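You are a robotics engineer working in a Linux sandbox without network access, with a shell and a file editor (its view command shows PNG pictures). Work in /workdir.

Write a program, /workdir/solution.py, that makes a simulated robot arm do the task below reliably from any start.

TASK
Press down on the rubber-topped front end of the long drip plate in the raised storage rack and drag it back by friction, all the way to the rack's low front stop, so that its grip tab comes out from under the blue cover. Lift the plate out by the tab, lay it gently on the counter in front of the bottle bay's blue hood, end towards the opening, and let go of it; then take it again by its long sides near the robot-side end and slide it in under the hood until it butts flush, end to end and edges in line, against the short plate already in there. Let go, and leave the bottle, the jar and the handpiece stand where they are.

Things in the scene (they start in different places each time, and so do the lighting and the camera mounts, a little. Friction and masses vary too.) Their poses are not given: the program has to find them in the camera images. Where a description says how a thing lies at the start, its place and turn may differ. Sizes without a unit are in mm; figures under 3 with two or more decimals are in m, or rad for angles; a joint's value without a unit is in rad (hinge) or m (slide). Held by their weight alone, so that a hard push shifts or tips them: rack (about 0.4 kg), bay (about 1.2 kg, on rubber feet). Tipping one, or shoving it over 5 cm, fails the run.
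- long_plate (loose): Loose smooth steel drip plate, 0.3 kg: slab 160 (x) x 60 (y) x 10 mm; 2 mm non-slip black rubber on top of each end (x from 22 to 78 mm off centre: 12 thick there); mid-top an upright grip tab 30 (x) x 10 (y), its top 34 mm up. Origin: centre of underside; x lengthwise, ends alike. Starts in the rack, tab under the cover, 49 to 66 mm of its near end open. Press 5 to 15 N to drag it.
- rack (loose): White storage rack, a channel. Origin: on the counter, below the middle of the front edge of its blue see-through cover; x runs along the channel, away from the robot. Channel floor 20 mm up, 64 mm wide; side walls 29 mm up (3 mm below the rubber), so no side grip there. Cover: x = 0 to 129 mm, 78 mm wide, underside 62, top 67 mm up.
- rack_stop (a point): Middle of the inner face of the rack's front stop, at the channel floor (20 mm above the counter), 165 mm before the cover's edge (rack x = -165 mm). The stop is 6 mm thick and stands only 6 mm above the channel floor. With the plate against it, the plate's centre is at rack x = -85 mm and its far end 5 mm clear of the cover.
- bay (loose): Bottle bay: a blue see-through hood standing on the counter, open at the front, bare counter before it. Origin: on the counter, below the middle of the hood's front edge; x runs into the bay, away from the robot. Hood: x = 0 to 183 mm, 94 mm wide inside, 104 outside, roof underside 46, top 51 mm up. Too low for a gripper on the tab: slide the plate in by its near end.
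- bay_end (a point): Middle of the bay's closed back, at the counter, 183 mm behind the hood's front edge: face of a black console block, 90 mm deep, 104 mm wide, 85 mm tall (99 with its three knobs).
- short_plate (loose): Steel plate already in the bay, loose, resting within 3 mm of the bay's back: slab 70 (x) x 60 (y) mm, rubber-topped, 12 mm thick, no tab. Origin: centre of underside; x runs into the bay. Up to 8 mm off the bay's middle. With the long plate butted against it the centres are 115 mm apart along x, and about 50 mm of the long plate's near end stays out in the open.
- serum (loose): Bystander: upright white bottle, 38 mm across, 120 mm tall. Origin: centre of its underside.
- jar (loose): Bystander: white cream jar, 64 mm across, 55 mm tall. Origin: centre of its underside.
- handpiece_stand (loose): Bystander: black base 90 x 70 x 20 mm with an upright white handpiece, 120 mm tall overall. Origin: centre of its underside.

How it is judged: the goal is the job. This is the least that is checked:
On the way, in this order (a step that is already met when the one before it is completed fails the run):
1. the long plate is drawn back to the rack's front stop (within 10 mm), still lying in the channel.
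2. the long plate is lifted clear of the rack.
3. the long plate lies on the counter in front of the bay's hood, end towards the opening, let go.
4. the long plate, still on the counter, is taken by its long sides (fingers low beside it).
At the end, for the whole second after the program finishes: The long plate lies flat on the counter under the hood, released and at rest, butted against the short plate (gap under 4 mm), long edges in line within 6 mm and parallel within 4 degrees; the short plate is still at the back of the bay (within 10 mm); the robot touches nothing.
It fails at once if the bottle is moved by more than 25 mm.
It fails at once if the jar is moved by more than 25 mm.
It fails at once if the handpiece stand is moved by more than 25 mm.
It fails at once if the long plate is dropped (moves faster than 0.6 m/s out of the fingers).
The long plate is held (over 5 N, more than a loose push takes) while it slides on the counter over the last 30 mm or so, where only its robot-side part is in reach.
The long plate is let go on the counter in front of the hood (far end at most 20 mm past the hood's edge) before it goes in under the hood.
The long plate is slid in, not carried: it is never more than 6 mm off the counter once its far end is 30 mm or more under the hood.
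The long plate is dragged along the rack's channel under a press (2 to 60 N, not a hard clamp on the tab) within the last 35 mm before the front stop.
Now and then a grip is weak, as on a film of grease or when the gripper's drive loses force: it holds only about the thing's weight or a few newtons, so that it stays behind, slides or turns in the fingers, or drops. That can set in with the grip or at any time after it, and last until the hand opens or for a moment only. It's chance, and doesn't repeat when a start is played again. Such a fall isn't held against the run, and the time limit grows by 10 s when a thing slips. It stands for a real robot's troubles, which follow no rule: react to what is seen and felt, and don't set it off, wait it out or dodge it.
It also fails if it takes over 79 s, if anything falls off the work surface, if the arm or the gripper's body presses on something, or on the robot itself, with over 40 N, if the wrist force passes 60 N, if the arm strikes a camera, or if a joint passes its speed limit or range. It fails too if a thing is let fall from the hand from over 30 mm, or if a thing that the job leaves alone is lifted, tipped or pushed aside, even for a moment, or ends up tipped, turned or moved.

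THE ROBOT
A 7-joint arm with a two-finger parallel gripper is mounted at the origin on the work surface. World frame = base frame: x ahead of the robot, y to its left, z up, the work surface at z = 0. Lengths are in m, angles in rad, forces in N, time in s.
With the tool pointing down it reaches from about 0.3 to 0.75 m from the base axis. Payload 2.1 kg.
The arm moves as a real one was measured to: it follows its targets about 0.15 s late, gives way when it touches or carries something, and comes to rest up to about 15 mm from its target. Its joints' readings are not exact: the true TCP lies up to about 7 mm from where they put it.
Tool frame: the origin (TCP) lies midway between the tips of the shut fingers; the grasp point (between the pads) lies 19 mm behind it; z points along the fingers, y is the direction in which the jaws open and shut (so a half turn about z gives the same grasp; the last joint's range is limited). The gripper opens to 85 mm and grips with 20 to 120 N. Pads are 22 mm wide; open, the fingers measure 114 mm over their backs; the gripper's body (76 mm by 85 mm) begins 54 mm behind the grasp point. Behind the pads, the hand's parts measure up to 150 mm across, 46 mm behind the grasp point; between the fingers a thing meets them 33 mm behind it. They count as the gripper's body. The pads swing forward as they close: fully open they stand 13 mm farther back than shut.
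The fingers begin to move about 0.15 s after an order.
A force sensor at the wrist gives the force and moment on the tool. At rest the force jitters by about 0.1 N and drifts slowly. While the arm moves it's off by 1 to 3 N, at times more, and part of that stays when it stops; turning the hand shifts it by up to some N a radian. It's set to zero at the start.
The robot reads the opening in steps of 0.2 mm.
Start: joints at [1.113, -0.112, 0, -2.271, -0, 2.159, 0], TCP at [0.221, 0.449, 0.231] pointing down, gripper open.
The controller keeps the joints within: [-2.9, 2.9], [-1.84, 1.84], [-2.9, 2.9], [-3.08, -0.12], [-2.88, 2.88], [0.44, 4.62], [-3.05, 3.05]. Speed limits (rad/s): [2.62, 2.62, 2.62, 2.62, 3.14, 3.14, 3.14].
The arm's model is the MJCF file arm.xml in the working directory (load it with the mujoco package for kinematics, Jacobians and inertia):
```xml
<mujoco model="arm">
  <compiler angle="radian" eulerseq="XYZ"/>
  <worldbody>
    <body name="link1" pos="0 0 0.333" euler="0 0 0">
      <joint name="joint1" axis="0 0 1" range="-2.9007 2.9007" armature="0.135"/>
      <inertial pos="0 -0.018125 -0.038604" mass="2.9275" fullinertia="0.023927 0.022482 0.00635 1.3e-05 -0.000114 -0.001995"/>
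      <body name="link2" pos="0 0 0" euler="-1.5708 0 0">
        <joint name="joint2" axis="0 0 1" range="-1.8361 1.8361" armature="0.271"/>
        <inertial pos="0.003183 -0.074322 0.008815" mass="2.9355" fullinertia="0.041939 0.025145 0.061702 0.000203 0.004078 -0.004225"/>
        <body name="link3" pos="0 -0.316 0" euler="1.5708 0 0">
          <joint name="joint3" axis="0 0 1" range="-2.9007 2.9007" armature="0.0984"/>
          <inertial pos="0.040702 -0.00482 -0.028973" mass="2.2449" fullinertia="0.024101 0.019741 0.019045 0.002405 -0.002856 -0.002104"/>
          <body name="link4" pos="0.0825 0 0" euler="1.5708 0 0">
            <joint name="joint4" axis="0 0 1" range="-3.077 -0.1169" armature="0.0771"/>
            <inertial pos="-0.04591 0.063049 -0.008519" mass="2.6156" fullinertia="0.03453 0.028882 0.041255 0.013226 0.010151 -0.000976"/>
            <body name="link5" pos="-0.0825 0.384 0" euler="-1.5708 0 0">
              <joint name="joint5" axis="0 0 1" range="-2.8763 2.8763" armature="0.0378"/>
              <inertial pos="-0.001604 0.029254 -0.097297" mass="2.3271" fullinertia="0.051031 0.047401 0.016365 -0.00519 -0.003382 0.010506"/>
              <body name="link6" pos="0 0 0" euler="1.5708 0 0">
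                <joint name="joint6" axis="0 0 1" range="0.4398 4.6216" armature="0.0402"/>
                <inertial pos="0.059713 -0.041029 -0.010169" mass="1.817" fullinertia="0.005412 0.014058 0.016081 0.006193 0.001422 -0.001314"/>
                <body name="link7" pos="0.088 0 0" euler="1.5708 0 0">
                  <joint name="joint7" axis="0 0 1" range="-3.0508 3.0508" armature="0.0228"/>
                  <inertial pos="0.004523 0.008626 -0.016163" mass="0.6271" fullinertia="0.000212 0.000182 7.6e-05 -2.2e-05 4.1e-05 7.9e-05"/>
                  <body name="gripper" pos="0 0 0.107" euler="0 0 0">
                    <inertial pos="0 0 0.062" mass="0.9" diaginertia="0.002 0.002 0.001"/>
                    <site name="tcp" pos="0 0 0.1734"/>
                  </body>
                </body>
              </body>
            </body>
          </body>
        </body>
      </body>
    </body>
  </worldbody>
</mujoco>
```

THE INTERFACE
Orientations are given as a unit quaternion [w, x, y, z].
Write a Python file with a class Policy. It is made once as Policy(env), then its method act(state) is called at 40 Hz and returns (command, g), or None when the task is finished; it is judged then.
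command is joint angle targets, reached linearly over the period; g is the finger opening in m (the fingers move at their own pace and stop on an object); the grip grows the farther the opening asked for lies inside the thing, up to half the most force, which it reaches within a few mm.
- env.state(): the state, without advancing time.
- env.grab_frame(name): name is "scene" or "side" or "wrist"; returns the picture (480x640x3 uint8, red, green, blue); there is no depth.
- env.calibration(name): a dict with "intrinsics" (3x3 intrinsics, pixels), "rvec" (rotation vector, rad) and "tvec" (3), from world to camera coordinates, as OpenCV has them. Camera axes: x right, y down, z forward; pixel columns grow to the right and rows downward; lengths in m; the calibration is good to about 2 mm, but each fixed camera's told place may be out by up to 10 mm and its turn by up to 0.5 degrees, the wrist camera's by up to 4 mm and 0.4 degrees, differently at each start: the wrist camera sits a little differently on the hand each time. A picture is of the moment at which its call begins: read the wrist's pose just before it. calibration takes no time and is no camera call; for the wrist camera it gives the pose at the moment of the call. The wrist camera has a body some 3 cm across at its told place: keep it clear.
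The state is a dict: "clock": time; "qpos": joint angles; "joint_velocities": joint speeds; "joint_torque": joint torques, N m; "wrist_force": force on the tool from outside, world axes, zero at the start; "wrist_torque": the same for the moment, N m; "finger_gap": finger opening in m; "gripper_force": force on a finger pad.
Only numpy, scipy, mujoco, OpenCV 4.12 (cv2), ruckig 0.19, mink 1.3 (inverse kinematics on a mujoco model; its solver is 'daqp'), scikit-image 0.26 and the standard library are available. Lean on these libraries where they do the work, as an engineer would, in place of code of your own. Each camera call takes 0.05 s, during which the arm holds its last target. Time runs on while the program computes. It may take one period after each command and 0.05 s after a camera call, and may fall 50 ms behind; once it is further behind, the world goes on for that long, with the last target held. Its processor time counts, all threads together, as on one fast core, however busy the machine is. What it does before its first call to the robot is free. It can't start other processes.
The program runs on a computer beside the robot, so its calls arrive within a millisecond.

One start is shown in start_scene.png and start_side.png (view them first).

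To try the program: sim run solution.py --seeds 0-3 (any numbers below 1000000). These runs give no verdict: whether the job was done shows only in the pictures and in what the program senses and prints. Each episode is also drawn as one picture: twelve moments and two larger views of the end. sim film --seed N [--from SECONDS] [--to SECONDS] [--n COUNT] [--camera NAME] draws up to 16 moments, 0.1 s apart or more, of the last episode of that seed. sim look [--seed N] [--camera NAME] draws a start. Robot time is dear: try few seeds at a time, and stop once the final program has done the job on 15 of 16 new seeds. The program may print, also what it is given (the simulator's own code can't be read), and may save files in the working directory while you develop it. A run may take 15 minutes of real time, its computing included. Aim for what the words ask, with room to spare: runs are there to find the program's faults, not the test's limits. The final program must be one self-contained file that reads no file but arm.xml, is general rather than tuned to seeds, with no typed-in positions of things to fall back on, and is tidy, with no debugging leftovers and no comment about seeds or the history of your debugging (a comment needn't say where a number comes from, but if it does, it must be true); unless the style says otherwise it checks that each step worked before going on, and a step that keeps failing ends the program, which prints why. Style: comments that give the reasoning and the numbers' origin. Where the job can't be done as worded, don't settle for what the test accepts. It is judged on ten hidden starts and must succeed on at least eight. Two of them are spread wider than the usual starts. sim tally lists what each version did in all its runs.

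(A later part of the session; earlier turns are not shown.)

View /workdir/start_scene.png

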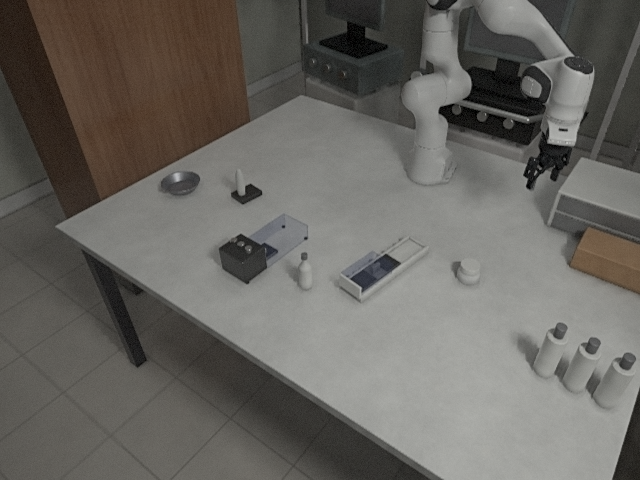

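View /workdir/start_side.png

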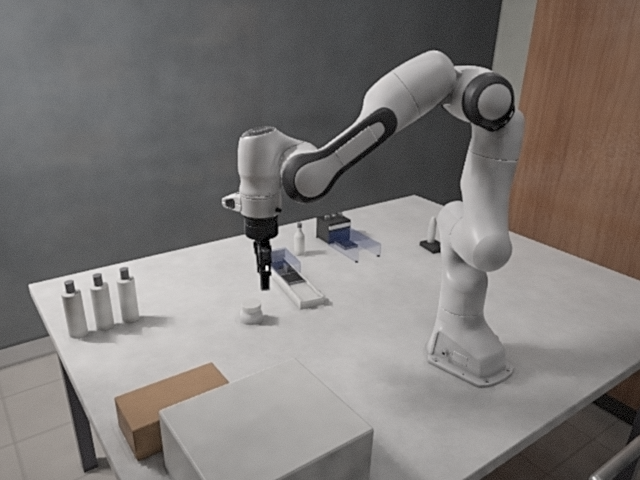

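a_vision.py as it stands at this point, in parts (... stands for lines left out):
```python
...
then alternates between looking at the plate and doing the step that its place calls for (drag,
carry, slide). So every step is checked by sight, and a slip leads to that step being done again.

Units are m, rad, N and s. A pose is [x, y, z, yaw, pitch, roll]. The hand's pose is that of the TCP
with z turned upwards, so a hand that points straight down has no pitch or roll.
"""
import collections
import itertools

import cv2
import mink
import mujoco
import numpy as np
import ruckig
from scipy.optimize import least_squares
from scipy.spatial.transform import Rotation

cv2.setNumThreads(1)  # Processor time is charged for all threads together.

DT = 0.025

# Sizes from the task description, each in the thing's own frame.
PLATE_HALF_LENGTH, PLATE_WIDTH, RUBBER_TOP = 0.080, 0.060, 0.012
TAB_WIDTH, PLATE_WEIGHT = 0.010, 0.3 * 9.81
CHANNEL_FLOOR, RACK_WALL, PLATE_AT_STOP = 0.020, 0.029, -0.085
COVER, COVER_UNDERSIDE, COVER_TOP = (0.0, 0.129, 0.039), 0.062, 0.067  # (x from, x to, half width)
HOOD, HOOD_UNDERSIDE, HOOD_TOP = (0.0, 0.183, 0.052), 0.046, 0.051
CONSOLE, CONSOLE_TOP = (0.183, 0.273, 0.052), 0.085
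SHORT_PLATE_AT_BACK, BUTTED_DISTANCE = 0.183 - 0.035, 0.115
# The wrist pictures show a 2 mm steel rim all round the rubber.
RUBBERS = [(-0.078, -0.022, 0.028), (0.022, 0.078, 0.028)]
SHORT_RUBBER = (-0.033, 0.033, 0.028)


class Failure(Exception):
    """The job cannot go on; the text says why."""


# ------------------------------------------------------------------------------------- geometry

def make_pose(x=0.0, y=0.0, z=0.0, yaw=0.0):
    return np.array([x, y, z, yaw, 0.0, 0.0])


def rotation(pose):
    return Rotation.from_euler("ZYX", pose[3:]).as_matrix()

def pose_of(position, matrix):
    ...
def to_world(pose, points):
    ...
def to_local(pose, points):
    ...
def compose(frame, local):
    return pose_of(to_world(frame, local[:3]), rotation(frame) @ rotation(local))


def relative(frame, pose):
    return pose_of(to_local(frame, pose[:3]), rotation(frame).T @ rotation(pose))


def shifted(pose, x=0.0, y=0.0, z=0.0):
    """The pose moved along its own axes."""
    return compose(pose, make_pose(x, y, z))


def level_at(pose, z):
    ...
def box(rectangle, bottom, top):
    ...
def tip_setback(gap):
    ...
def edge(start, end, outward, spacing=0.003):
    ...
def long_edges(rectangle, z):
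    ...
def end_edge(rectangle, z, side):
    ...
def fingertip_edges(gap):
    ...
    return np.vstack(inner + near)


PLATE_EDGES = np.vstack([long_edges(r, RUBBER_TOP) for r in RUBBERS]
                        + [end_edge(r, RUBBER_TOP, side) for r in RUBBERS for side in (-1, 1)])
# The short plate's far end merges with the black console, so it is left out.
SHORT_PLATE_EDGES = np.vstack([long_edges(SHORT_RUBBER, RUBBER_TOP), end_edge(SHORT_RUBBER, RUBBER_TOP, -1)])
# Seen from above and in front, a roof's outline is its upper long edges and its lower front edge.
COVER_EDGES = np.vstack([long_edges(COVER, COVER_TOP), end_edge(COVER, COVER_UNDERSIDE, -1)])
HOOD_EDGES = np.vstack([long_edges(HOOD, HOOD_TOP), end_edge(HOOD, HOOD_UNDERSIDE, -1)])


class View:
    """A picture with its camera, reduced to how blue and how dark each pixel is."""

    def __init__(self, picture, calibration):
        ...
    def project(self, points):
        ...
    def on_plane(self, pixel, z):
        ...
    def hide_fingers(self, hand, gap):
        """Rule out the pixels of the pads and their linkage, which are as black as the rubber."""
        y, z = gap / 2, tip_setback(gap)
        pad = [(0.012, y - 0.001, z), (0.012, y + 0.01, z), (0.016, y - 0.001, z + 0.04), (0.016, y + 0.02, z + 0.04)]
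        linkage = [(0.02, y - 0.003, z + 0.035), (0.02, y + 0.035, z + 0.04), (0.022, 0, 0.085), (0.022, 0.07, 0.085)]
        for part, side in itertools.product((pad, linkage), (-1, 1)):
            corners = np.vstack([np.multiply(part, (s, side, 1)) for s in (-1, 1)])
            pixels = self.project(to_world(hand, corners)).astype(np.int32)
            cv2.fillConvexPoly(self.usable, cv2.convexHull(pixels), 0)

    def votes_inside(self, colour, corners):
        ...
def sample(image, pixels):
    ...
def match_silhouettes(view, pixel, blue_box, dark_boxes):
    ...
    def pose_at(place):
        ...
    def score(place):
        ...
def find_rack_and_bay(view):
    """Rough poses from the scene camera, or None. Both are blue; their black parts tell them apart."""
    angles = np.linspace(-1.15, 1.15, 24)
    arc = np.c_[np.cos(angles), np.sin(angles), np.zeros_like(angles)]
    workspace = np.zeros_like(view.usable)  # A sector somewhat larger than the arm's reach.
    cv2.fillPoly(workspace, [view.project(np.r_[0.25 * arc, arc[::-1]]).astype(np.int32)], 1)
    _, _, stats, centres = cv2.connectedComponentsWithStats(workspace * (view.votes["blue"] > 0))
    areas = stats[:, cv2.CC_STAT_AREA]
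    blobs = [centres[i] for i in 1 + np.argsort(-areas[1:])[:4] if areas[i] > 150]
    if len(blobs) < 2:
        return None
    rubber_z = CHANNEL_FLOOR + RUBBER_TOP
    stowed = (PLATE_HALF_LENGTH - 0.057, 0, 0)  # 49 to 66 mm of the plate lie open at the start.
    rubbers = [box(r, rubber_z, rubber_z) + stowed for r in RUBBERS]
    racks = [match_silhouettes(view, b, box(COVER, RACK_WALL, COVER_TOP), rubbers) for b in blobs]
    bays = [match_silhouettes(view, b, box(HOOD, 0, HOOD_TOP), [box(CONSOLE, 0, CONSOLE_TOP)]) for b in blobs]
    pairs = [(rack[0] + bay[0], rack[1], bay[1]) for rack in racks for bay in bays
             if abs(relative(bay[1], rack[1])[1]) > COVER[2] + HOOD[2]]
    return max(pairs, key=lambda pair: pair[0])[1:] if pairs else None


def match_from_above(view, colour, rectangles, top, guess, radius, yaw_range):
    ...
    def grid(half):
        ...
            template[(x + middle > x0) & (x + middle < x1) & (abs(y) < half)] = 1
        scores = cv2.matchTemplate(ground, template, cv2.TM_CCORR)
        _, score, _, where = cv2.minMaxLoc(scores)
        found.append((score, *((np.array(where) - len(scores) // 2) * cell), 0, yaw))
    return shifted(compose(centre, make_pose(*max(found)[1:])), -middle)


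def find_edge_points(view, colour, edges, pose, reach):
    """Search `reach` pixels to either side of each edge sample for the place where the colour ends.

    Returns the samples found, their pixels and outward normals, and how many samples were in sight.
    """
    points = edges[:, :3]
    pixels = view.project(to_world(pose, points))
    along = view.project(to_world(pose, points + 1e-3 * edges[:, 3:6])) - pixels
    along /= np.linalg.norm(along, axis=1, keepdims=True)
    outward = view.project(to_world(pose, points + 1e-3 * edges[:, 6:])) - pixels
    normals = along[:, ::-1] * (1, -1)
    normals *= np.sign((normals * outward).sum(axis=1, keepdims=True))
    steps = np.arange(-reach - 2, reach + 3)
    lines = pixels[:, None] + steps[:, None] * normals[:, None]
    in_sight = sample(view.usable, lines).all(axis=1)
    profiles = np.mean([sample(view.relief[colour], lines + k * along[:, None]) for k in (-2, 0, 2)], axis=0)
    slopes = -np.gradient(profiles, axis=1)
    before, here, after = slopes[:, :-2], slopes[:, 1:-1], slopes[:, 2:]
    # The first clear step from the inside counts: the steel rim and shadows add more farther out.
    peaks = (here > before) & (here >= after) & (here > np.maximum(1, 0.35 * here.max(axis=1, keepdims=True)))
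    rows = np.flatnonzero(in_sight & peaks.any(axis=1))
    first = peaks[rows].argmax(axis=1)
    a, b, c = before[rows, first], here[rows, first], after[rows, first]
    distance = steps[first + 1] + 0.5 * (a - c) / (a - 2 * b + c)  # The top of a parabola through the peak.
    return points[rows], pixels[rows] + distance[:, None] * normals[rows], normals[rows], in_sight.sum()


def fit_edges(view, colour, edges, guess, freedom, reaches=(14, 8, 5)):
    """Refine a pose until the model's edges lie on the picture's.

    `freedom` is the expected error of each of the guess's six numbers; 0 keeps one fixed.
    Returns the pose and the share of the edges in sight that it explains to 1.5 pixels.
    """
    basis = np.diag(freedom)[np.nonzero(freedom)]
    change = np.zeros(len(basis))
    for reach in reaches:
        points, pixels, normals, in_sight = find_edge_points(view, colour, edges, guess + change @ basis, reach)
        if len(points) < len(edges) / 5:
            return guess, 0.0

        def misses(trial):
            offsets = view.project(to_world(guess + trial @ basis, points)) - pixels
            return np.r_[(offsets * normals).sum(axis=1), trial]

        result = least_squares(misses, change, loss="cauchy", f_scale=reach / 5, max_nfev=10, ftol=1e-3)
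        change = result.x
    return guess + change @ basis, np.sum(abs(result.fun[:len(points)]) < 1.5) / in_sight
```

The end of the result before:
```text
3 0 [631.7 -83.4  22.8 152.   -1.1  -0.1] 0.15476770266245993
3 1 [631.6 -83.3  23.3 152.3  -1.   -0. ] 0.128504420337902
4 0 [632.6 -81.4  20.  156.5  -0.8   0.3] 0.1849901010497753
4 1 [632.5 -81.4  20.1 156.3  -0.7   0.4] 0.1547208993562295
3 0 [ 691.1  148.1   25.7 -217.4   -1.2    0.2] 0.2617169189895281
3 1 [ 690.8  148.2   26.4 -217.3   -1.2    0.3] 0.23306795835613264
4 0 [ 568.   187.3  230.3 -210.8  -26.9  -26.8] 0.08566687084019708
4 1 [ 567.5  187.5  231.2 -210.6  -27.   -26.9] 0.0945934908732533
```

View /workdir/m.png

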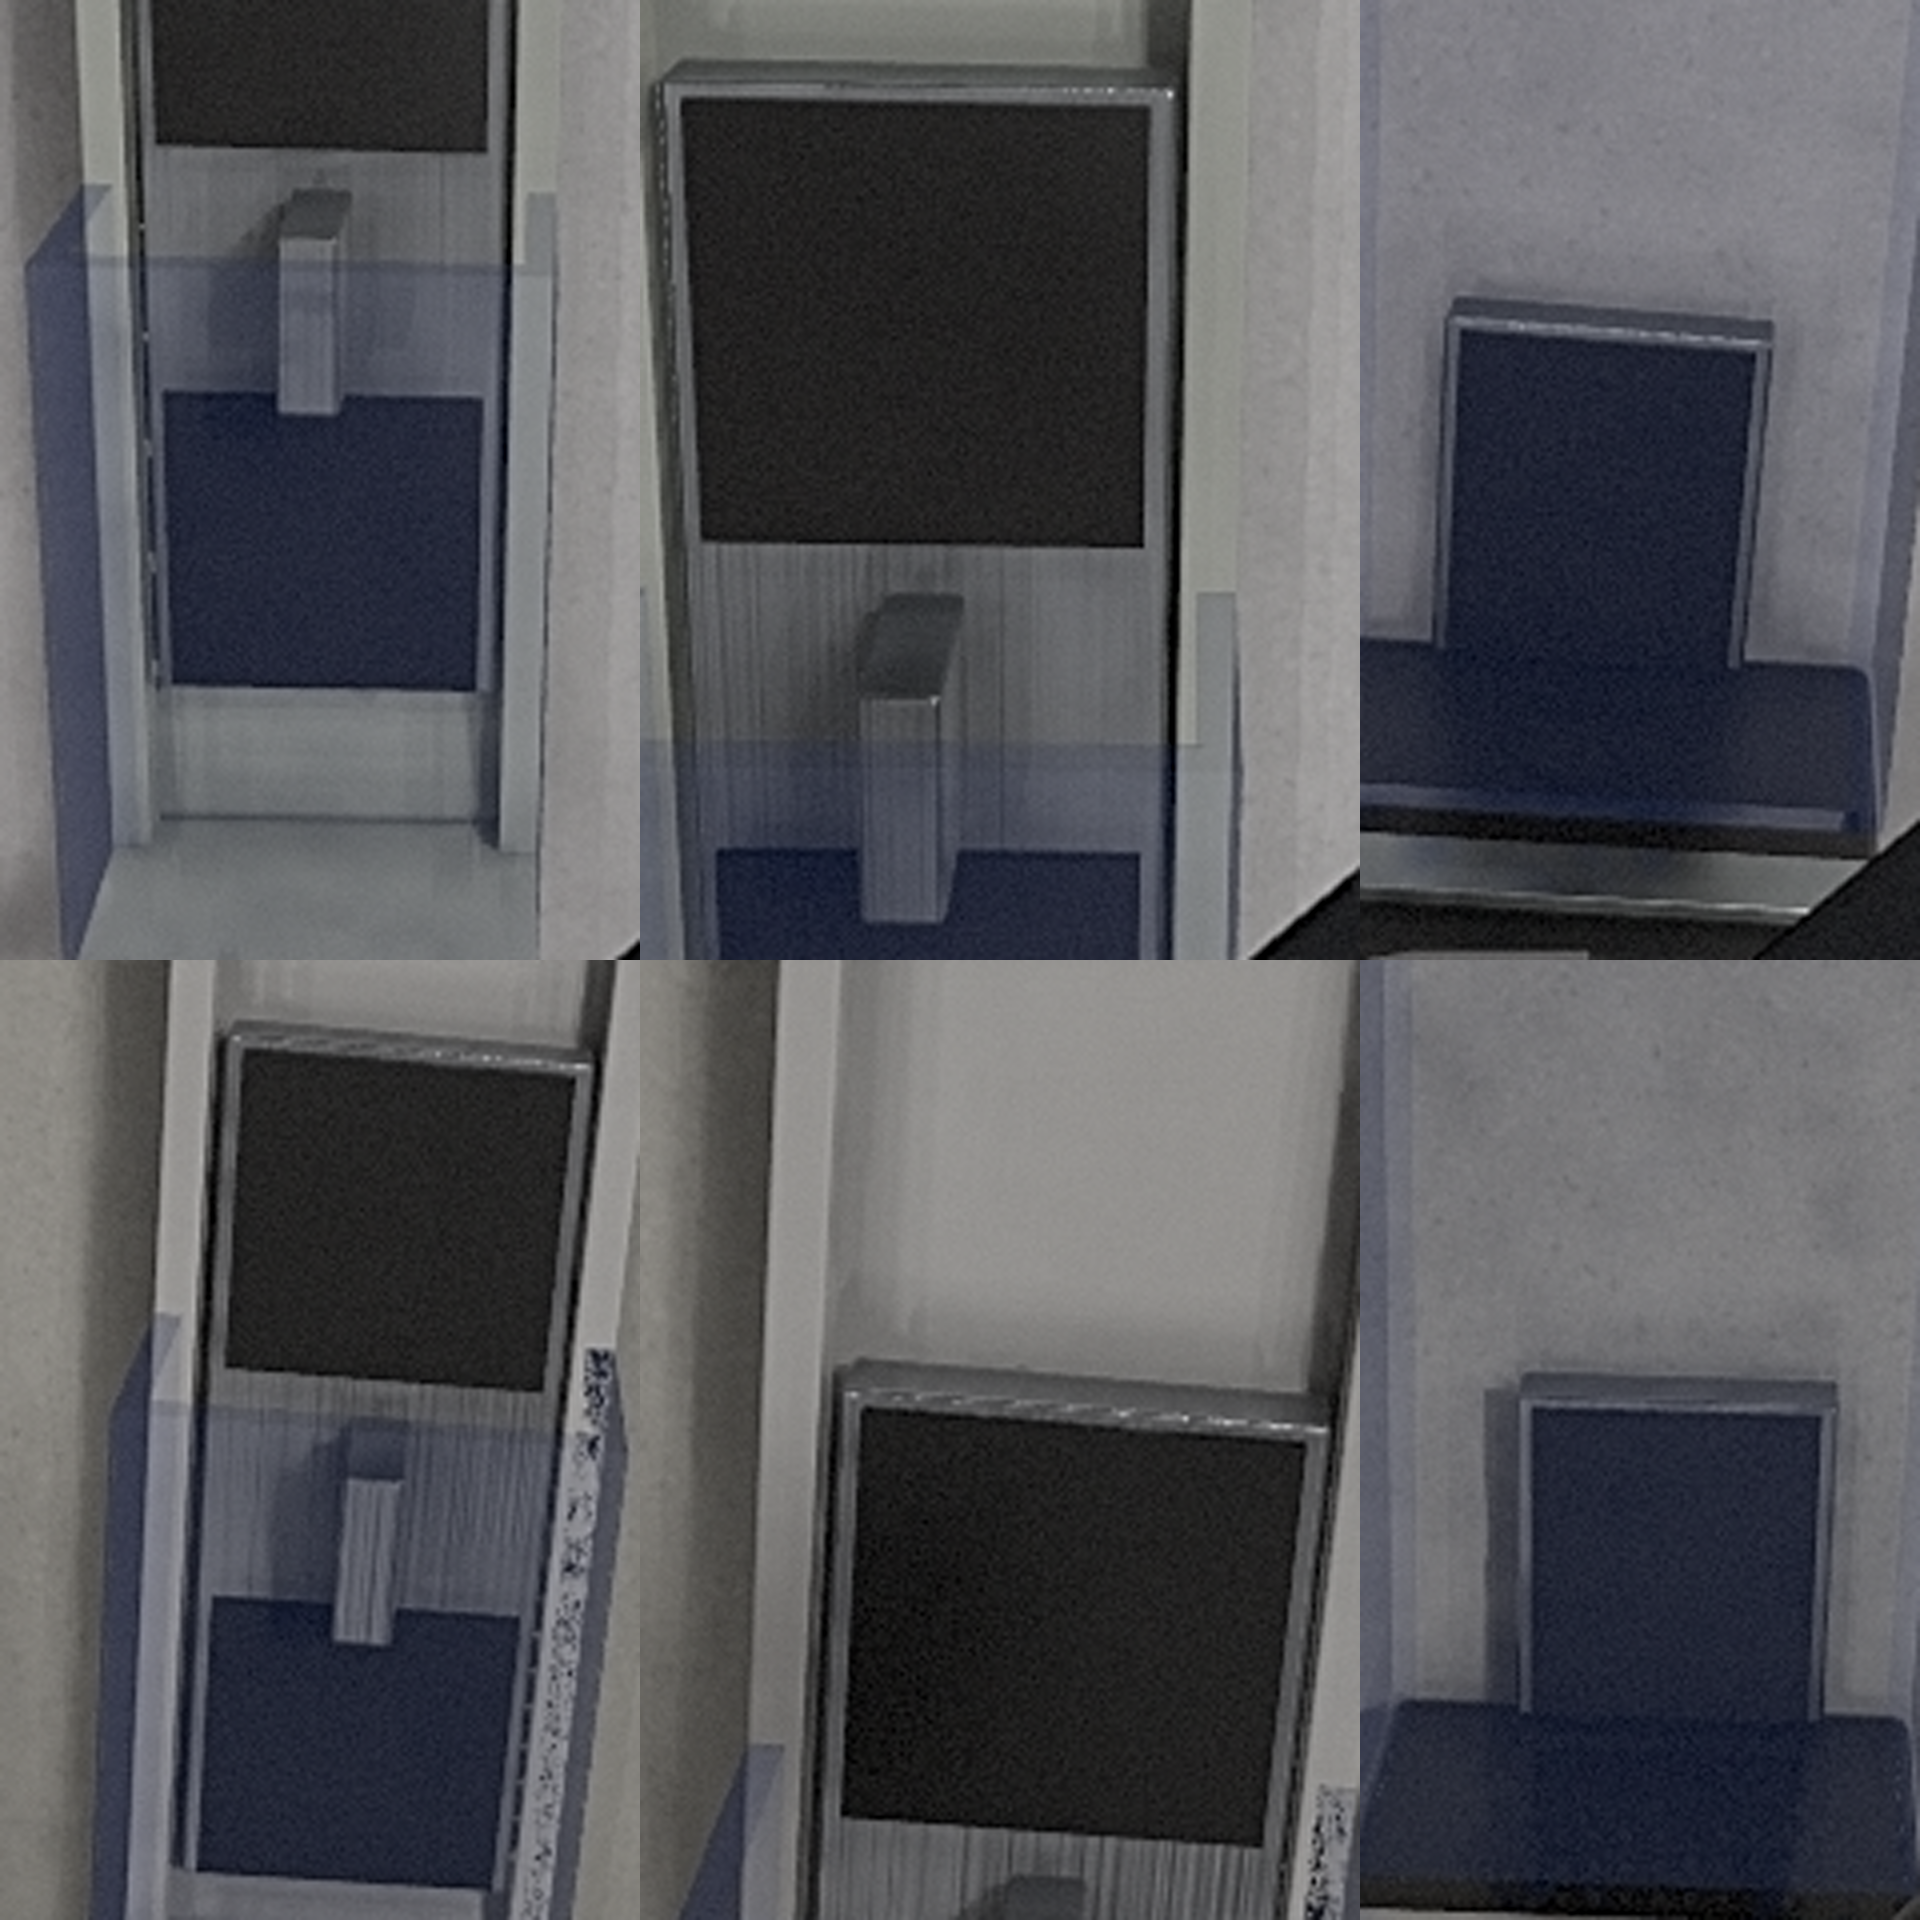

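```bash
cd /workdir; python - <<'E'
s=open('a_vision.py').read()
def rep(a,b):
    global s
    assert s.count(a)==1,a
    s=s.replace(a,b)
rep('''# The wrist pictures show a 2 mm steel rim all round the rubber.
RUBBERS = [(-0.078, -0.022, 0.028), (0.022, 0.078, 0.028)]
SHORT_RUBBER = (-0.033, 0.033, 0.028)''','''# The rubber's width of 54 mm was measured in wrist pictures; the short plate is taken to have the same rim.
RUBBERS = [(-0.078, -0.022, 0.027), (0.022, 0.078, 0.027)]
SHORT_RUBBER = (-0.033, 0.033, 0.027)''')
rep('''COVER_EDGES = np.vstack([long_edges(COVER, COVER_TOP), end_edge(COVER, COVER_UNDERSIDE, -1)])\n''','')
rep("a roof's outline","the hood's outline")
rep('''        pad = [(0.012, y - 0.001, z), (0.012, y + 0.01, z), (0.016, y - 0.001, z + 0.04), (0.016, y + 0.02, z + 0.04)]
        linkage = [(0.02, y - 0.003, z + 0.035), (0.02, y + 0.035, z + 0.04), (0.022, 0, 0.085), (0.022, 0.07, 0.085)]
''','''        pad = [(0.012, y - 0.001, z), (0.012, y + 0.014, z),
               (0.012, y - 0.001, z + 0.04), (0.014, y + 0.014, z + 0.04)]
        linkage = [(0.02, y - 0.003, z + 0.042), (0.016, y + 0.032, z + 0.04),
                   (0.02, 0.005, 0.095), (0.016, 0.06, 0.095)]
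''')
rep('''def find_edge_points(view, colour, edges, pose, reach):''','''def find_cover_edge(view, rack):
    """The rack's pose, moved along its axis to where the blue begins across the channel, or None."""
    xs = np.arange(-0.03, 0.03, 0.0005)
    x, y = np.meshgrid(xs, np.linspace(-0.022, 0.022, 40))
    pixels = view.project(to_world(rack, np.dstack([x, y, np.full_like(x, COVER_UNDERSIDE)])))
    slope = np.gradient(np.median(sample(view.relief["blue"], pixels), axis=0))
    peaks, _ = find_peaks(slope, height=max(0.6, 0.45 * slope.max()))
    return shifted(rack, xs[peaks[0]]) if len(peaks) else None


def find_edge_points(view, colour, edges, pose, reach, outermost):''')
rep("from scipy.spatial","from scipy.signal import find_peaks\nfrom scipy.spatial")
rep('''    # The first clear step from the inside counts: the steel rim and shadows add more farther out.
''','')
rep('''    first = peaks[rows].argmax(axis=1)
    a, b, c = before[rows, first], here[rows, first], after[rows, first]
    distance = steps[first + 1]''','''    # Rubber has its steel rim and shadows outside it; the hood and the fingers have their clutter inside.
    chosen = peaks.shape[1] - 1 - peaks[rows, ::-1].argmax(axis=1) if outermost else peaks[rows].argmax(axis=1)
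    a, b, c = before[rows, chosen], here[rows, chosen], after[rows, chosen]
    distance = steps[chosen + 1]''')
rep("reaches=(14, 8, 5)):","reaches=(20, 10, 5), outermost=False):")
rep("find_edge_points(view, colour, edges, guess + change @ basis, reach)","find_edge_points(\n            view, colour, edges, guess + change @ basis, reach, outermost)")
rep('''    """The job cannot go on; the text says why."""
''','''    """The job cannot go on; the text says why."""


class Setback(Exception):
    """A step went wrong, but may be tried again after a fresh look."""
''')
open('a_vision.py','w').write(s)
E
cat > b_arm.py <<'E'


# ------------------------------------------------------------------------------------------ arm

FULLY_OPEN = 0.085
HAND_TO_TOOL = np.diag([1.0, -1.0, -1.0])

# The arm acts as springs and dampers in the joints and at the flange, with dry friction and a slightly
# wrong gravity compensation. These figures were fitted to the joint torques logged in free motion.
JOINT_STIFFNESS, JOINT_DAMPING = np.diag([40, 30, 50, 25, 35, 25, 10]), np.diag([4, 6, 5, 5, 3, 2, 1])
FLANGE_STIFFNESS, FLANGE_DAMPING = np.diag([750] * 3 + [15] * 3), np.diag([37] * 3 + [2] * 3)
JOINT_FRICTION = np.array([0.65, 1.2, 0.6, 0.95, 0.7, 0.9, 0.49])
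TORQUE_BIAS = np.array([0.05, -1.65, 0.1, 0.77, 0.0, 0.03, 0.03])
DELAY_PERIODS = 4

BUMP_FORCE = 20.0  # Twice what any step needs, half of what the arm may press with.


class Arm:
    """Smooth hand motion. The methods that take time are generators that yield once a period."""

    def __init__(self):
        self.model = mujoco.MjModel.from_xml_path("arm.xml")
        self.sensed = mujoco.MjData(self.model)
        self.planned = mink.Configuration(self.model)
        self.reach = mink.FrameTask("tcp", "site", position_cost=1.0, orientation_cost=0.5)
        self.elbow_up = mink.PostureTask(self.model, cost=[0, 0, 0.05, 0, 0, 0, 0])
        self.elbow_up.set_target(np.zeros(7))
        self.limits = [mink.ConfigurationLimit(self.model)]
        self.planner = ruckig.Ruckig(6, DT)
        self.plan, self.next = ruckig.InputParameter(6), ruckig.OutputParameter(6)
        self.plan.synchronization = ruckig.Synchronization.Phase  # Straight lines.
        self.plan.max_acceleration = [1.0] * 3 + [3.0] * 3
        self.plan.max_jerk = [6.0] * 3 + [20.0] * 3
        self.joint_history = collections.deque(maxlen=DELAY_PERIODS + 1)
        self.forces = collections.deque(maxlen=12)
        self.bias = TORQUE_BIAS.copy()
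        self.push = np.zeros(3)  # Force that the hand is to exert, in world axes.
        self.touching = False
        self.opening = FULLY_OPEN
        self.state = self.pose = None

    def sense(self, state):
        self.state = state
        self.sensed.qpos[:] = state["qpos"]
        mujoco.mj_kinematics(self.model, self.sensed)
        tcp = self.sensed.site("tcp")
        self.pose = pose_of(tcp.xpos, tcp.xmat.reshape(3, 3) @ HAND_TO_TOOL)
        self.forces.append(np.array(state["wrist_force"]))
        if not self.joint_history:
            self.planned.update(state["qpos"])
            self.hold(self.pose)

    def force(self, periods=3):
        return np.mean(list(self.forces)[-periods:], axis=0)

    @property
    def target(self):
        return np.array(self.plan.current_position)

    def solve(self, pose):
        turn = mink.SO3.from_matrix(rotation(pose) @ HAND_TO_TOOL)
        self.reach.set_target(mink.SE3.from_rotation_and_translation(turn, pose[:3]))
        for _ in range(2):
            step = mink.solve_ik(self.planned, [self.reach, self.elbow_up], 1.0, "daqp", 1e-4, limits=self.limits)
            self.planned.integrate_inplace(step, 1.0)
        return self.planned.q

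    def command(self):
        """Joint targets, set off from the planned angles so that the springs give the torque needed."""
        history, data = self.joint_history, self.planned.data
        history.append(self.solve(self.target))
        velocity = (history[-1] - history[-2]) / DT
        acceleration = (history[-1] - 2 * history[-2] + history[-3]) / DT ** 2
        error = history[0] - self.state["qpos"]

        mujoco.mj_forward(self.model, data)
        flange, tip, inertial = np.zeros((6, 7)), np.zeros((3, 7)), np.zeros(7)
        mujoco.mj_jacBody(self.model, data, flange[:3], flange[3:], self.model.body("gripper").id)
        mujoco.mj_jacSite(self.model, data, tip, None, self.model.site("tcp").id)
        mujoco.mj_mulM(self.model, data, inertial, acceleration)
        stiffness = JOINT_STIFFNESS + flange.T @ FLANGE_STIFFNESS @ flange
        damping = JOINT_DAMPING + flange.T @ FLANGE_DAMPING @ flange

        if not self.touching:  # In contact an integrator would wind the force up.
            self.bias = np.clip(self.bias + 1.5 * DT * stiffness @ error, TORQUE_BIAS - 1.5, TORQUE_BIAS + 1.5)
        # Kept below the real friction, this help cannot set the joints swinging in spite of the delay.
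        friction = 0.85 * JOINT_FRICTION * np.clip(velocity / 0.01 + error / 0.0015, -1, 1)
        torque = inertial + damping @ velocity + friction + self.bias + tip.T @ self.push
        low, high = self.model.jnt_range.T
        return np.clip(history[-1] + np.linalg.solve(stiffness, torque), low + 0.02, high - 0.02), self.opening

    def hold(self, pose):
        """Drop the motion under way and stay at the given pose."""
        self.plan.current_position = list(pose)
        self.plan.current_velocity = self.plan.current_acceleration = [0.0] * 6
        self.joint_history.extend([self.solve(pose)] * self.joint_history.maxlen)

    def wait(self, seconds):
        for _ in range(round(seconds / DT)):
            yield

    def move(self, goal, speed, until=None, blend=0.0, settle=0.15):
        """Go to a pose; returns True if `until` ended the motion, with the hand stopped where it is.

        With `blend` the next motion takes over that far before the goal, without a stop.
        """
        self.plan.target_position = list(goal)
        self.plan.max_velocity = [speed] * 3 + [1.2] * 3
        while settle >= 0:
            if self.planner.update(self.plan, self.next) == ruckig.Result.Finished:
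                settle -= DT
            self.next.pass_to_input(self.plan)
            pressing = np.dot(self.force(), self.plan.current_velocity) < 0
            yield
            if pressing and np.linalg.norm(self.force()) > BUMP_FORCE:
                self.hold(self.pose)
                raise Setback("the hand bumped into something")
            if until and until():
                self.hold(np.r_[self.pose[:3], self.target[3:]])
                return True
            if np.linalg.norm((goal - self.target) * (1, 1, 1, 0.1, 0.1, 0.1)) < blend:
                break
        return False

    def touch_down(self, expected, force, overtravel=0.012):
        """Sink slowly towards a pose until the load on the hand eases by `force`."""
        self.touching = True
        unloaded = self.force(6)[2]
        below = expected - make_pose(z=overtravel)
        if not (yield from self.move(below, 0.02, until=lambda: self.force()[2] - unloaded > force)):
            raise Setback("no contact where a surface should be")

    def set_fingers(self, opening):
        """Order an opening and wait until the fingers have come to rest."""
        self.opening = opening
        yield from self.wait(0.25)
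        for _ in range(16):
            before = self.state["finger_gap"]
            yield from self.wait(0.075)
            if abs(self.state["finger_gap"] - before) < 0.0005:
                break
E
cat > c_task.py <<'E'


# ----------------------------------------------------------------------------------------- task

FAST, CARRY_SPEED, APPROACH_SPEED, SLIDE_SPEED, CREEP_SPEED = 0.4, 0.2, 0.15, 0.06, 0.015
TRAVEL_HEIGHT = 0.145  # Clears the tallest bystanders (120 mm).
CARRY_HEIGHT = RACK_WALL + 0.014  # Of the underside; low, so that a plate that slips lands flat.
HOVER = 0.010  # Slow descents begin this far above the surface as seen.

PRESS_FORCE = 9.0  # Within the 5 to 15 N asked for even if the sensor is 3 N off.
PRESS_POINT = make_pose(x=-0.061, z=RUBBER_TOP)  # The 22 mm pads on the rubber, far from the cover.
TAB_GRIP = make_pose(z=0.014)  # Fingertips 4 mm above the slab, 20 mm of tab between the pads.
TAB_OPENING = 0.036
# Pads 4 mm in from the near end, which leaves them 21 mm short of the hood; tips 2.5 mm above the counter.
SIDE_GRIP = make_pose(x=-0.065, z=0.0025 - tip_setback(PLATE_WIDTH))
SIDE_OPENING = 0.078
LAY_DOWN_X = -PLATE_HALF_LENGTH - 0.015  # In the bay's frame: far end 15 mm before the hood.
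FIRM_GRIP = 12.0  # A sound grip has at least 20 N.

FLAT_FREEDOM = [0.01, 0.01, 0.005, 0.1, 0, 0]
FULL_FREEDOM = [0.01, 0.01, 0.015, 0.1, 0.2, 0.2]
GOOD_FIT = 0.65  # Share of a model's edges that must be found in the picture.
TRIES = 4


class Policy:
    def __init__(self, env):
        self.env = env
        self.arm = Arm()
        self.mount_error = np.zeros(3)
        self.rack = self.bay = self.short_plate = self.plate = None
        self.program = self.run()

    def act(self, state):
        self.arm.sense(state)
        try:
            next(self.program)
        except StopIteration:
            return None
        except (Failure, Setback) as reason:
            self.report(f"giving up: {reason}")
            return None
        return self.arm.command()

    def report(self, text):
        print(f"{self.arm.state['clock']:5.1f} s  {text}")

    def run(self):
        yield from self.survey()
        tries = collections.Counter()
        while step := self.next_step():
            name = step.__name__.replace("_", " ")
            tries[name] += 1
            if tries[name] > TRIES:
                raise Failure(f"'{name}' has not worked in {TRIES} tries")
            self.report(f"{name}, try {tries[name]}")
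            try:
                yield from step()
            except Setback as reason:
                self.report(reason)
                yield from self.let_go()
            yield from self.find_plate()
        self.report("done: the plates are butted and in line")

    def next_step(self):
        """What the plate's place calls for, or None when the job is done. The limits are tighter than asked."""
        if self.plate_in_channel():
            at_stop = relative(self.rack, self.plate)[0] < PLATE_AT_STOP + 0.003
            return self.carry_to_bay if at_stop else self.drag_to_stop
        if not self.plate_faces_bay():
            return self.carry_to_bay
        x, y, _, yaw = relative(self.butted_pose(), self.plate)[:4]
        step_at_joint = y + PLATE_HALF_LENGTH * yaw
        if x < -0.0025 or max(abs(y), abs(step_at_joint)) > 0.003 or abs(yaw) > np.radians(2):
            return self.slide_in
        return None

    def plate_in_channel(self):
        x, y, z, *angles = relative(self.rack, self.plate)
        return abs(x) < 0.1 and abs(y) < 0.01 and abs(z - CHANNEL_FLOOR) < 0.007 and max(np.abs(angles)) < 0.1

    def plate_faces_bay(self):
        x, y, z, yaw, *tilt = relative(self.bay, self.plate)
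        flat = abs(z) < 0.01 and max(np.abs(tilt)) < 0.01
        return flat and x > LAY_DOWN_X - 0.03 and abs(y) < 0.025 and abs(yaw) < 0.15

    def butted_pose(self):
        return shifted(self.short_plate, -BUTTED_DISTANCE)

    # Looking

    def grab(self, camera):
        calibration = self.env.calibration(camera)
        return View(self.env.grab_frame(camera), calibration)

    def wrist_view(self):
        view = self.grab("wrist")
        view.eye -= rotation(self.arm.pose) @ self.mount_error
        view.hide_fingers(self.arm.pose, self.arm.state["finger_gap"])
        return view

    def look(self, place, height, measure, what):
        """Measure something from above a place; if that fails, try from other viewpoints."""
        arm = self.arm
        arm.touching, arm.push = False, np.zeros(3)
        if arm.target[2] < TRAVEL_HEIGHT - 0.02:
            yield from arm.move(level_at(arm.target, TRAVEL_HEIGHT), FAST, blend=0.05)
        arm.opening = FULLY_OPEN
        for x, y, z in ((0, 0, 0), (0, -0.02, 0.04), (-0.04, 0.02, 0.12)):
            yield from arm.move(shifted(level_at(place, height), x, y, z), FAST, settle=0.25)
            if arm.state["finger_gap"] < FULLY_OPEN - 0.002:
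                yield from arm.set_fingers(FULLY_OPEN)
            if measure(self.wrist_view()):
                return
        raise Failure(f"cannot make out {what} in the wrist camera")

    def survey(self):
        for camera in ("scene", "scene", "side"):
            if found := find_rack_and_bay(self.grab(camera)):
                self.rack, self.bay = found
                break
        else:
            raise Failure("cannot find the rack and the bay")
        yield from self.calibrate_mount()
        yield from self.look(shifted(self.bay, 0.04), 0.18, self.measure_bay, "the bay and the short plate")
        yield from self.look(self.rack, 0.19, self.measure_stowed_plate, "the plate in the rack")

    def calibrate_mount(self):
        """Find the wrist camera's true place on the hand from the fingertips, held over bare counter."""
        arm = self.arm
        yield from arm.set_fingers(PLATE_WIDTH)
        seen, quality = fit_edges(self.grab("wrist"), "dark", fingertip_edges(arm.state["finger_gap"]),
                                  arm.pose, [0.004] * 3 + [0] * 3, (24, 12, 5), outermost=True)
        error = relative(arm.pose, seen)[:3]
        if quality > GOOD_FIT and np.linalg.norm(error) < 0.008:
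            self.mount_error = error
        else:
            self.report("fingertips not made out; using the wrist camera's told place")

    def measure_bay(self, view):
        guess = match_from_above(view, "blue", [HOOD], HOOD_TOP, self.bay, 0.05, 0.36)
        bay, quality = fit_edges(view, "blue", HOOD_EDGES, guess, FLAT_FREEDOM, outermost=True)
        if quality < GOOD_FIT:
            return False
        self.bay = bay
        # The hood, being larger, gives the better height, so the short plate's is kept fixed.
        short_plate, quality = fit_edges(view, "dark", SHORT_PLATE_EDGES, shifted(bay, SHORT_PLATE_AT_BACK),
                                         [0.003, 0.008, 0, 0.05, 0, 0])
        if quality < GOOD_FIT:
            return False
        self.short_plate = short_plate
        return True

    def measure_stowed_plate(self, view):
        guess = match_from_above(view, "dark", RUBBERS, RUBBER_TOP, compose(self.rack, STOWED), 0.06, 0.48)
        self.plate, quality = fit_edges(view, "dark", PLATE_EDGES, guess, FLAT_FREEDOM)
        return quality > GOOD_FIT and self.measure_rack(view, STOWED[0])

    def measure_rack(self, view, plate_x):
        """The white rack hardly shows, but the plate in its channel gives its axis to 2 mm."""
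        rack = find_cover_edge(view, shifted(self.plate, -plate_x, 0, -CHANNEL_FLOOR))
        if rack is not None:
            self.rack = rack
        return rack is not None

    def measure_plate(self, view):
        """Find the plate where it was left or, if it has fallen, nearby at any turn and tilt."""
        expected = level_at(self.plate, self.plate[2])
        plate, quality = fit_edges(view, "dark", PLATE_EDGES, expected, FLAT_FREEDOM, (10, 6, 4))
        if quality < 0.85:
            expected[3] = self.bay[3]  # The ends are alike: keep within a quarter turn of the bay.
            guess = match_from_above(view, "dark", RUBBERS, RUBBER_TOP, expected, 0.1, 1.56)
            flat = fit_edges(view, "dark", PLATE_EDGES, guess, FLAT_FREEDOM)
            plate, quality = max((plate, quality), flat, key=lambda fit: fit[1])
            tilted = fit_edges(view, "dark", PLATE_EDGES, guess, FULL_FREEDOM, (20, 14, 8, 5))
            if tilted[1] > quality and max(abs(tilted[0][4:])) > 0.08:
                plate, quality = tilted
        if quality < GOOD_FIT:
            return False
        self.plate = plate
        if self.plate_in_channel():
            return self.measure_rack(view, relative(self.rack, plate)[0])
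        if self.plate_faces_bay() and relative(self.bay, plate)[0] > 0.04:
            return self.measure_joint(view)
        return True

    def measure_joint(self, view):
        """See the short plate in the same picture and at the same height, so that camera errors cancel."""
        short_plate, quality = fit_edges(view, "dark", SHORT_PLATE_EDGES, level_at(self.short_plate, self.plate[2]),
                                         [0.003, 0.005, 0, 0.05, 0, 0], (10, 6, 4))
        if quality > GOOD_FIT:
            self.short_plate = short_plate
        return quality > GOOD_FIT

    def find_plate(self):
        yield from self.look(shifted(self.plate, 0.01), 0.155, self.measure_plate, "the long plate")

    def plate_in_hand(self, expected):
        """The held plate's pose in the hand, from the rubber on its near end."""
        hand = self.arm.pose
        plate, quality = fit_edges(self.wrist_view(), "dark", PLATE_EDGES, compose(hand, expected),
                                   FULL_FREEDOM, (36, 20, 10, 5))
        if quality < GOOD_FIT:
            raise Setback("the plate is not where it should be in the hand")
        return relative(hand, plate)

    # Handling

    def holds(self, width):
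        return abs(self.arm.state["finger_gap"] - width) < 0.004

    def grip_failed(self, width):
        return not self.holds(width) or self.arm.state["gripper_force"] < FIRM_GRIP

    def approach(self, pose):
        """Go above a pose, then straight down to it."""
        yield from self.arm.move(level_at(pose, TRAVEL_HEIGHT - 0.02), FAST, blend=0.012)
        yield from self.arm.move(pose, APPROACH_SPEED, settle=0.2)

    def let_go(self):
        """Free the hand after a setback; a plate that still hangs by its tab is set down first."""
        arm = self.arm
        yield from arm.wait(0.3)
        if self.holds(TAB_WIDTH):
            with contextlib.suppress(Setback):
                yield from arm.touch_down(arm.target, PLATE_WEIGHT + 2, overtravel=arm.target[2])
            self.plate = shifted(arm.pose, z=-TAB_GRIP[2])
        arm.push = np.zeros(3)
        if arm.state["finger_gap"] > 0.004:
            yield from arm.set_fingers(min(arm.state["finger_gap"] + 0.02, FULLY_OPEN))

    def slide_until_blocked(self, goal, creep, resistance, each_period):
        """Slide the plate towards a hand pose, the last `creep` slowly, until it meets something.

        That is when the force against the motion exceeds the sliding friction by `resistance`. Should
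        it never do so, the hand stops 8 mm past the goal, which is about what the arm gives way by then.
        `each_period` may end the motion as well, by returning True.
        """
        arm = self.arm
        sign = np.sign(relative(arm.target, goal)[0])
        direction = sign * rotation(goal)[:, 0]
        if (yield from arm.move(shifted(goal, -sign * (creep - 0.006)), SLIDE_SPEED, each_period, blend=0.008)):
            return
        friction = []

        def blocked():
            against = -arm.force() @ direction
            friction.append(against)
            return each_period() or (len(friction) > 8 and against - np.median(friction) > resistance)

        yield from arm.move(shifted(goal, sign * 0.008), CREEP_SPEED, blocked)

    def drag_to_stop(self):
        arm = self.arm
        arm.opening = 0.0
        start = compose(self.plate, PRESS_POINT)
        yield from self.approach(shifted(start, z=HOVER))
        unloaded = arm.force(6)[2]
        yield from arm.touch_down(start, 3.0)

        def keep_pressing():
            shortfall = PRESS_FORCE - (arm.force()[2] - unloaded)
            arm.push[2] = np.clip(arm.push[2] - 3 * DT * shortfall, -2 * PRESS_FORCE, 0)

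        arm.push[2] = -PRESS_FORCE / 2
        for _ in arm.wait(0.4):
            keep_pressing()
            yield
        origin = arm.pose
        travel = PLATE_AT_STOP - relative(self.rack, self.plate)[0]
        # The rack is light, so only a small rise in force is waited for.
        yield from self.slide_until_blocked(shifted(arm.target, travel), 0.012, 2.0, keep_pressing)
        self.plate = shifted(self.plate, relative(origin, arm.pose)[0])
        arm.push = np.zeros(3)
        yield from arm.wait(0.15)

    def carry_route(self, start, goal):
        """Plate poses that back away from the rack, cross in front of both things and come up to the bay."""
        outline = np.array(list(itertools.product(np.linspace(-1, 1, 9) * PLATE_HALF_LENGTH,
                                                  (-PLATE_WIDTH / 2, PLATE_WIDTH / 2), [0])))

        def clearance(a, b):
            swept = np.linspace(to_world(a, outline), to_world(b, outline), 30).reshape(-1, 3)
            distances = []
            for frame, (x0, _, half) in ((self.rack, COVER), (self.bay, HOOD)):
                x, y, _ = to_local(frame, swept).T
                distances.append(np.maximum(x0 - x, abs(y) - half).min())
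            return min(distances)

        retreats = sorted(itertools.product(np.arange(0.02, 0.15, 0.03), np.arange(0.01, 0.14, 0.03)), key=sum)
        for first, second in retreats:
            route = [shifted(start, -first), shifted(goal, -second)]
            if clearance(*route) > 0.018:
                return route
        raise Setback("no clear way from the plate's place to the bay")

    def carry_to_bay(self):
        arm = self.arm
        arm.opening = TAB_OPENING
        grip = compose(self.plate, TAB_GRIP)
        yield from arm.move(level_at(shifted(grip, z=0.04), TRAVEL_HEIGHT - 0.02), FAST, blend=0.012)
        yield from arm.move(shifted(grip, z=0.03), APPROACH_SPEED, blend=0.01)
        yield from arm.move(grip, SLIDE_SPEED)
        arm.touching = True
        yield from arm.set_fingers(0.0)
        if self.grip_failed(TAB_WIDTH):
            raise Setback("no firm grip on the tab")

        # Straight up: the far end is only 5 mm from the cover.
        arm.push[2] = PLATE_WEIGHT
        height = max(self.rack[2] + CARRY_HEIGHT, self.plate[2] + 0.02)
        yield from arm.move(level_at(grip, height + TAB_GRIP[2]), SLIDE_SPEED)
        arm.touching = False
        if self.grip_failed(TAB_WIDTH):
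            raise Setback("the grip on the tab failed in lifting")
        held = self.plate_in_hand(-TAB_GRIP)
        if held[2] < -TAB_GRIP[2] - 0.006 or abs(held[4]) > 0.1:
            raise Setback("the tab slipped in lifting")

        # The plate is laid on the short plate's axis, so that it can go in straight.
        goal = shifted(self.short_plate, LAY_DOWN_X - relative(self.bay, self.short_plate)[0])
        route = self.carry_route(level_at(grip, height), level_at(goal, height))
        for pose, blend in zip(route + [shifted(goal, z=2 * HOVER)], (0.008, 0.008, 0)):
            hand = compose(pose, inverse(held))
            if (yield from arm.move(hand, CARRY_SPEED, lambda: not self.holds(TAB_WIDTH), blend)):
                self.plate = level_at(arm.pose, goal[2])
                raise Setback("the plate slipped out on the way")

        self.plate = goal
        hand = compose(goal, inverse(self.plate_in_hand(held)))
        yield from arm.move(hand + make_pose(z=0.006), SLIDE_SPEED)
        yield from arm.touch_down(hand, PLATE_WEIGHT)
        arm.push = np.zeros(3)
        yield from arm.set_fingers(TAB_OPENING)

    def slide_in(self):
        arm = self.arm
        arm.opening = SIDE_OPENING
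        # The slab is only 10 mm thick, so the fingers feel for the counter before they close.
        grip = compose(self.plate, SIDE_GRIP)
        on_counter = level_at(grip, self.plate[2] - tip_setback(SIDE_OPENING))
        yield from self.approach(shifted(on_counter, z=HOVER))
        yield from arm.touch_down(on_counter, 3.0)
        counter = arm.pose[2] + tip_setback(SIDE_OPENING)
        if counter > self.plate[2] + 0.007:
            raise Setback("a finger landed on the plate")
        height = counter + SIDE_GRIP[2]
        arm.touching = False
        yield from arm.move(level_at(grip, height), SLIDE_SPEED)
        arm.touching = True
        yield from arm.set_fingers(PLATE_WIDTH - 0.01)

        def slipping():
            return self.grip_failed(PLATE_WIDTH)

        # Line up first. A plate that is already nearly home is drawn back for a straight run of 45 mm.
        arm.push[2] = -1.0  # Keeps the plate on the counter.
        goal = level_at(compose(self.butted_pose(), SIDE_GRIP), height)
        lined_up = shifted(goal, min(relative(goal, grip)[0], -0.045))
        if not (yield from arm.move(lined_up, SLIDE_SPEED, slipping, settle=0)):
            # 4 N also seats the short plate, and is well short of what shifts the 1.2 kg bay.
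            yield from self.slide_until_blocked(goal, 0.015, 4.0, slipping)
        self.plate = level_at(compose(arm.pose, inverse(SIDE_GRIP)), self.plate[2])
        if slipping():
            raise Setback("the grip on the plate's sides failed")
        arm.push = np.zeros(3)
        yield from arm.set_fingers(SIDE_OPENING)
E
python - <<'E'
s=open('a_vision.py').read()
s=s.replace("import itertools","import contextlib\nimport itertools")
s=s.replace('''def shifted(''','''def inverse(pose):
    return relative(pose, make_pose())


def shifted(''')
s=s.replace('''    rubber_z = CHANNEL_FLOOR + RUBBER_TOP
    stowed = (PLATE_HALF_LENGTH - 0.057, 0, 0)  # 49 to 66 mm of the plate lie open at the start.
    rubbers = [box(r, rubber_z, rubber_z) + stowed for r in RUBBERS]''','''    rubbers = [to_world(STOWED, box(r, RUBBER_TOP, RUBBER_TOP)) for r in RUBBERS]''')
s=s.replace('''# The rubber's width''','''STOWED = np.array([PLATE_HALF_LENGTH - 0.057, 0, CHANNEL_FLOOR, 0, 0, 0])  # In the rack, 49 to 66 mm lying open.
# The rubber's width''')
open('solution.py','w').write(s+open('b_arm.py').read()+open('c_task.py').read())
E
cat > dev_tail.py <<'E'

import pickle
np.set_printoptions(precision=1,suppress=True,linewidth=200)
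_P=Policy; _fit=fit_edges; FITS=[]; FR=[]
def fit_edges(view,colour,edges,*a,**k):
    r=_fit(view,colour,edges,*a,**k); FITS.append((len(FR)-1,view.project(to_world(r[0],edges[:,:3])),r[1])); return r
class Policy(_P):
    log=[]; id=None
    def grab(s,cam):
        c=s.env.calibration(cam); im=s.env.grab_frame(cam); FR.append((im,c,dict(s.arm.state),s.arm.pose,dict(mount=s.mount_error,rack=s.rack,bay=s.bay,plate=s.plate,short=s.short_plate)))
        if s.id is None: s.id='%05d'%(abs(c['tvec'][0])*1e7%1e5); print('id',s.id)
        return View(im,c)
    def next_step(s):
        print('   rack',s.rack[:4]*1e3,'inrack',relative(s.rack,s.plate)[:1]*1e3,'plate',s.plate*1e3,'vs goal',relative(s.butted_pose(),s.plate)[:4]*1e3,'short',relative(s.bay,s.short_plate)[:4]*1e3)
        return super().next_step()
    def plate_in_hand(s,e):
        r=super().plate_in_hand(e); print('   held',r*1e3); return r
    def fault(s,r): return r
    def act(s,st):
        r=super().act(st)
        if r is None:
            print('   mount',s.mount_error*1e3,'bay',s.bay[:4]*1e3,'q',' '.join('%d:%.2f'%(f[0],f[2]) for f in FITS))
            pickle.dump((s.log,FR,FITS),open('d/r%s.pkl'%s.id,'wb')); return r
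        r=s.fault(r)
        s.log.append(dict(st,cmd=r[0],g=r[1],ref=s.arm.target,pose=s.arm.pose,push=s.arm.push.copy(),bias=s.arm.bias,qref=s.arm.joint_history[0],touch=s.arm.touching))
        return r
_td=Arm.touch_down
def td(s,e,*a,**k):
    yield from _td(s,e,*a,**k); print('   touch',(s.pose-e)*1e3)
Arm.touch_down=td
E
cat > show.py <<'E'
import sys,pickle,cv2,numpy as np
log,FR,FITS=pickle.load(open('d/r%s.pkl'%sys.argv[1],'rb'))
T=[f[0][...,::-1].copy() for f in FR]
for i,uv,q in FITS:
    for u in uv: cv2.circle(T[i],tuple(np.round(u).astype(int)),1 if q<.65 else 0,(0,255,255) if q>.65 else (0,0,255),-1)
T=T[1:]
while len(T)%3: T.append(T[0]*0)
cv2.imwrite('m.png',np.vstack([np.hstack(T[i:i+3]) for i in range(0,len(T),3)]))
g=lambda k:np.array([l[k] for l in log]); t=g('clock'); e=(g('pose')-np.roll(g('ref'),4,0))*1e3
P=[]
for name,Y,r in (('pos err mm',e[:,:3],6),('ypr err mrad',e[:,3:],20),('force',g('wrist_force'),15),('gap,grip,z',np.c_[g('finger_gap')*1e3,g('gripper_force'),g('pose')[:,2]*1e3],100)):
    im=np.full((280,1900,3),255,'u1'); X=t/t[-1]*1899
    for s in range(0,int(t[-1])+1,2): x=int(s/t[-1]*1899); cv2.line(im,(x,0),(x,280),(220,)*3); cv2.putText(im,str(s),(x,275),0,.4,0)
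    for y in (0,70,140,210): cv2.line(im,(0,y),(1900,y),(190,)*3)
    for y,c in zip(Y.T,((0,0,255),(0,160,0),(255,0,0))): cv2.polylines(im,[np.c_[X,140-y/r*140].astype('i4')],0,c)
    cv2.putText(im,'%s +-%g'%(name,r),(5,15),0,.5,0); P.append(im)
cv2.imwrite('m2.png',np.vstack(P))
E
cat solution.py dev_tail.py > dev.py; sim run dev.py --seeds 0
```

```text
seed 0: stopped at 0.57 s: the program stopped with an error, or used up its computing time (0.57 s)
  peaks (forces smoothed over 0.04 s; joint_speed as a share of its limit): {'wrist_N': 0.09, 'joint_speed': 0.0}
  printed:
    Traceback (most recent call last):
      File "/workdir/dev.py", line 848, in act
        r=super().act(st)
      File "/workdir/dev.py", line 498, in act
        next(self.program)
        ~~~~^^^^^^^^^^^^^^
      File "/workdir/dev.py", line 510, in run
        yield from self.survey()
      File "/workdir/dev.py", line 586, in survey
        yield from self.look(shifted(self.bay, 0.04), 0.18, self.measure_bay, "the bay and the short plate")
      File "/workdir/dev.py", line 571, in look
        yield from arm.move(shifted(level_at(place, height), x, y, z), FAST, settle=0.25)
      File "/workdir/dev.py", line 433, in move
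        pressing = np.dot(self.force(), self.plan.current_velocity) < 0
                   ~~~~~~^^^^^^^^^^^^^^^^^^^^^^^^^^^^^^^^^^^^^^^^^^
    ValueError: shapes (3,) and (6,) not aligned: 3 (dim 0) != 6 (dim 0)
    id 14981
seed 0 drawn, picture: /workdir/pics/film_15_0.png
1 run
```

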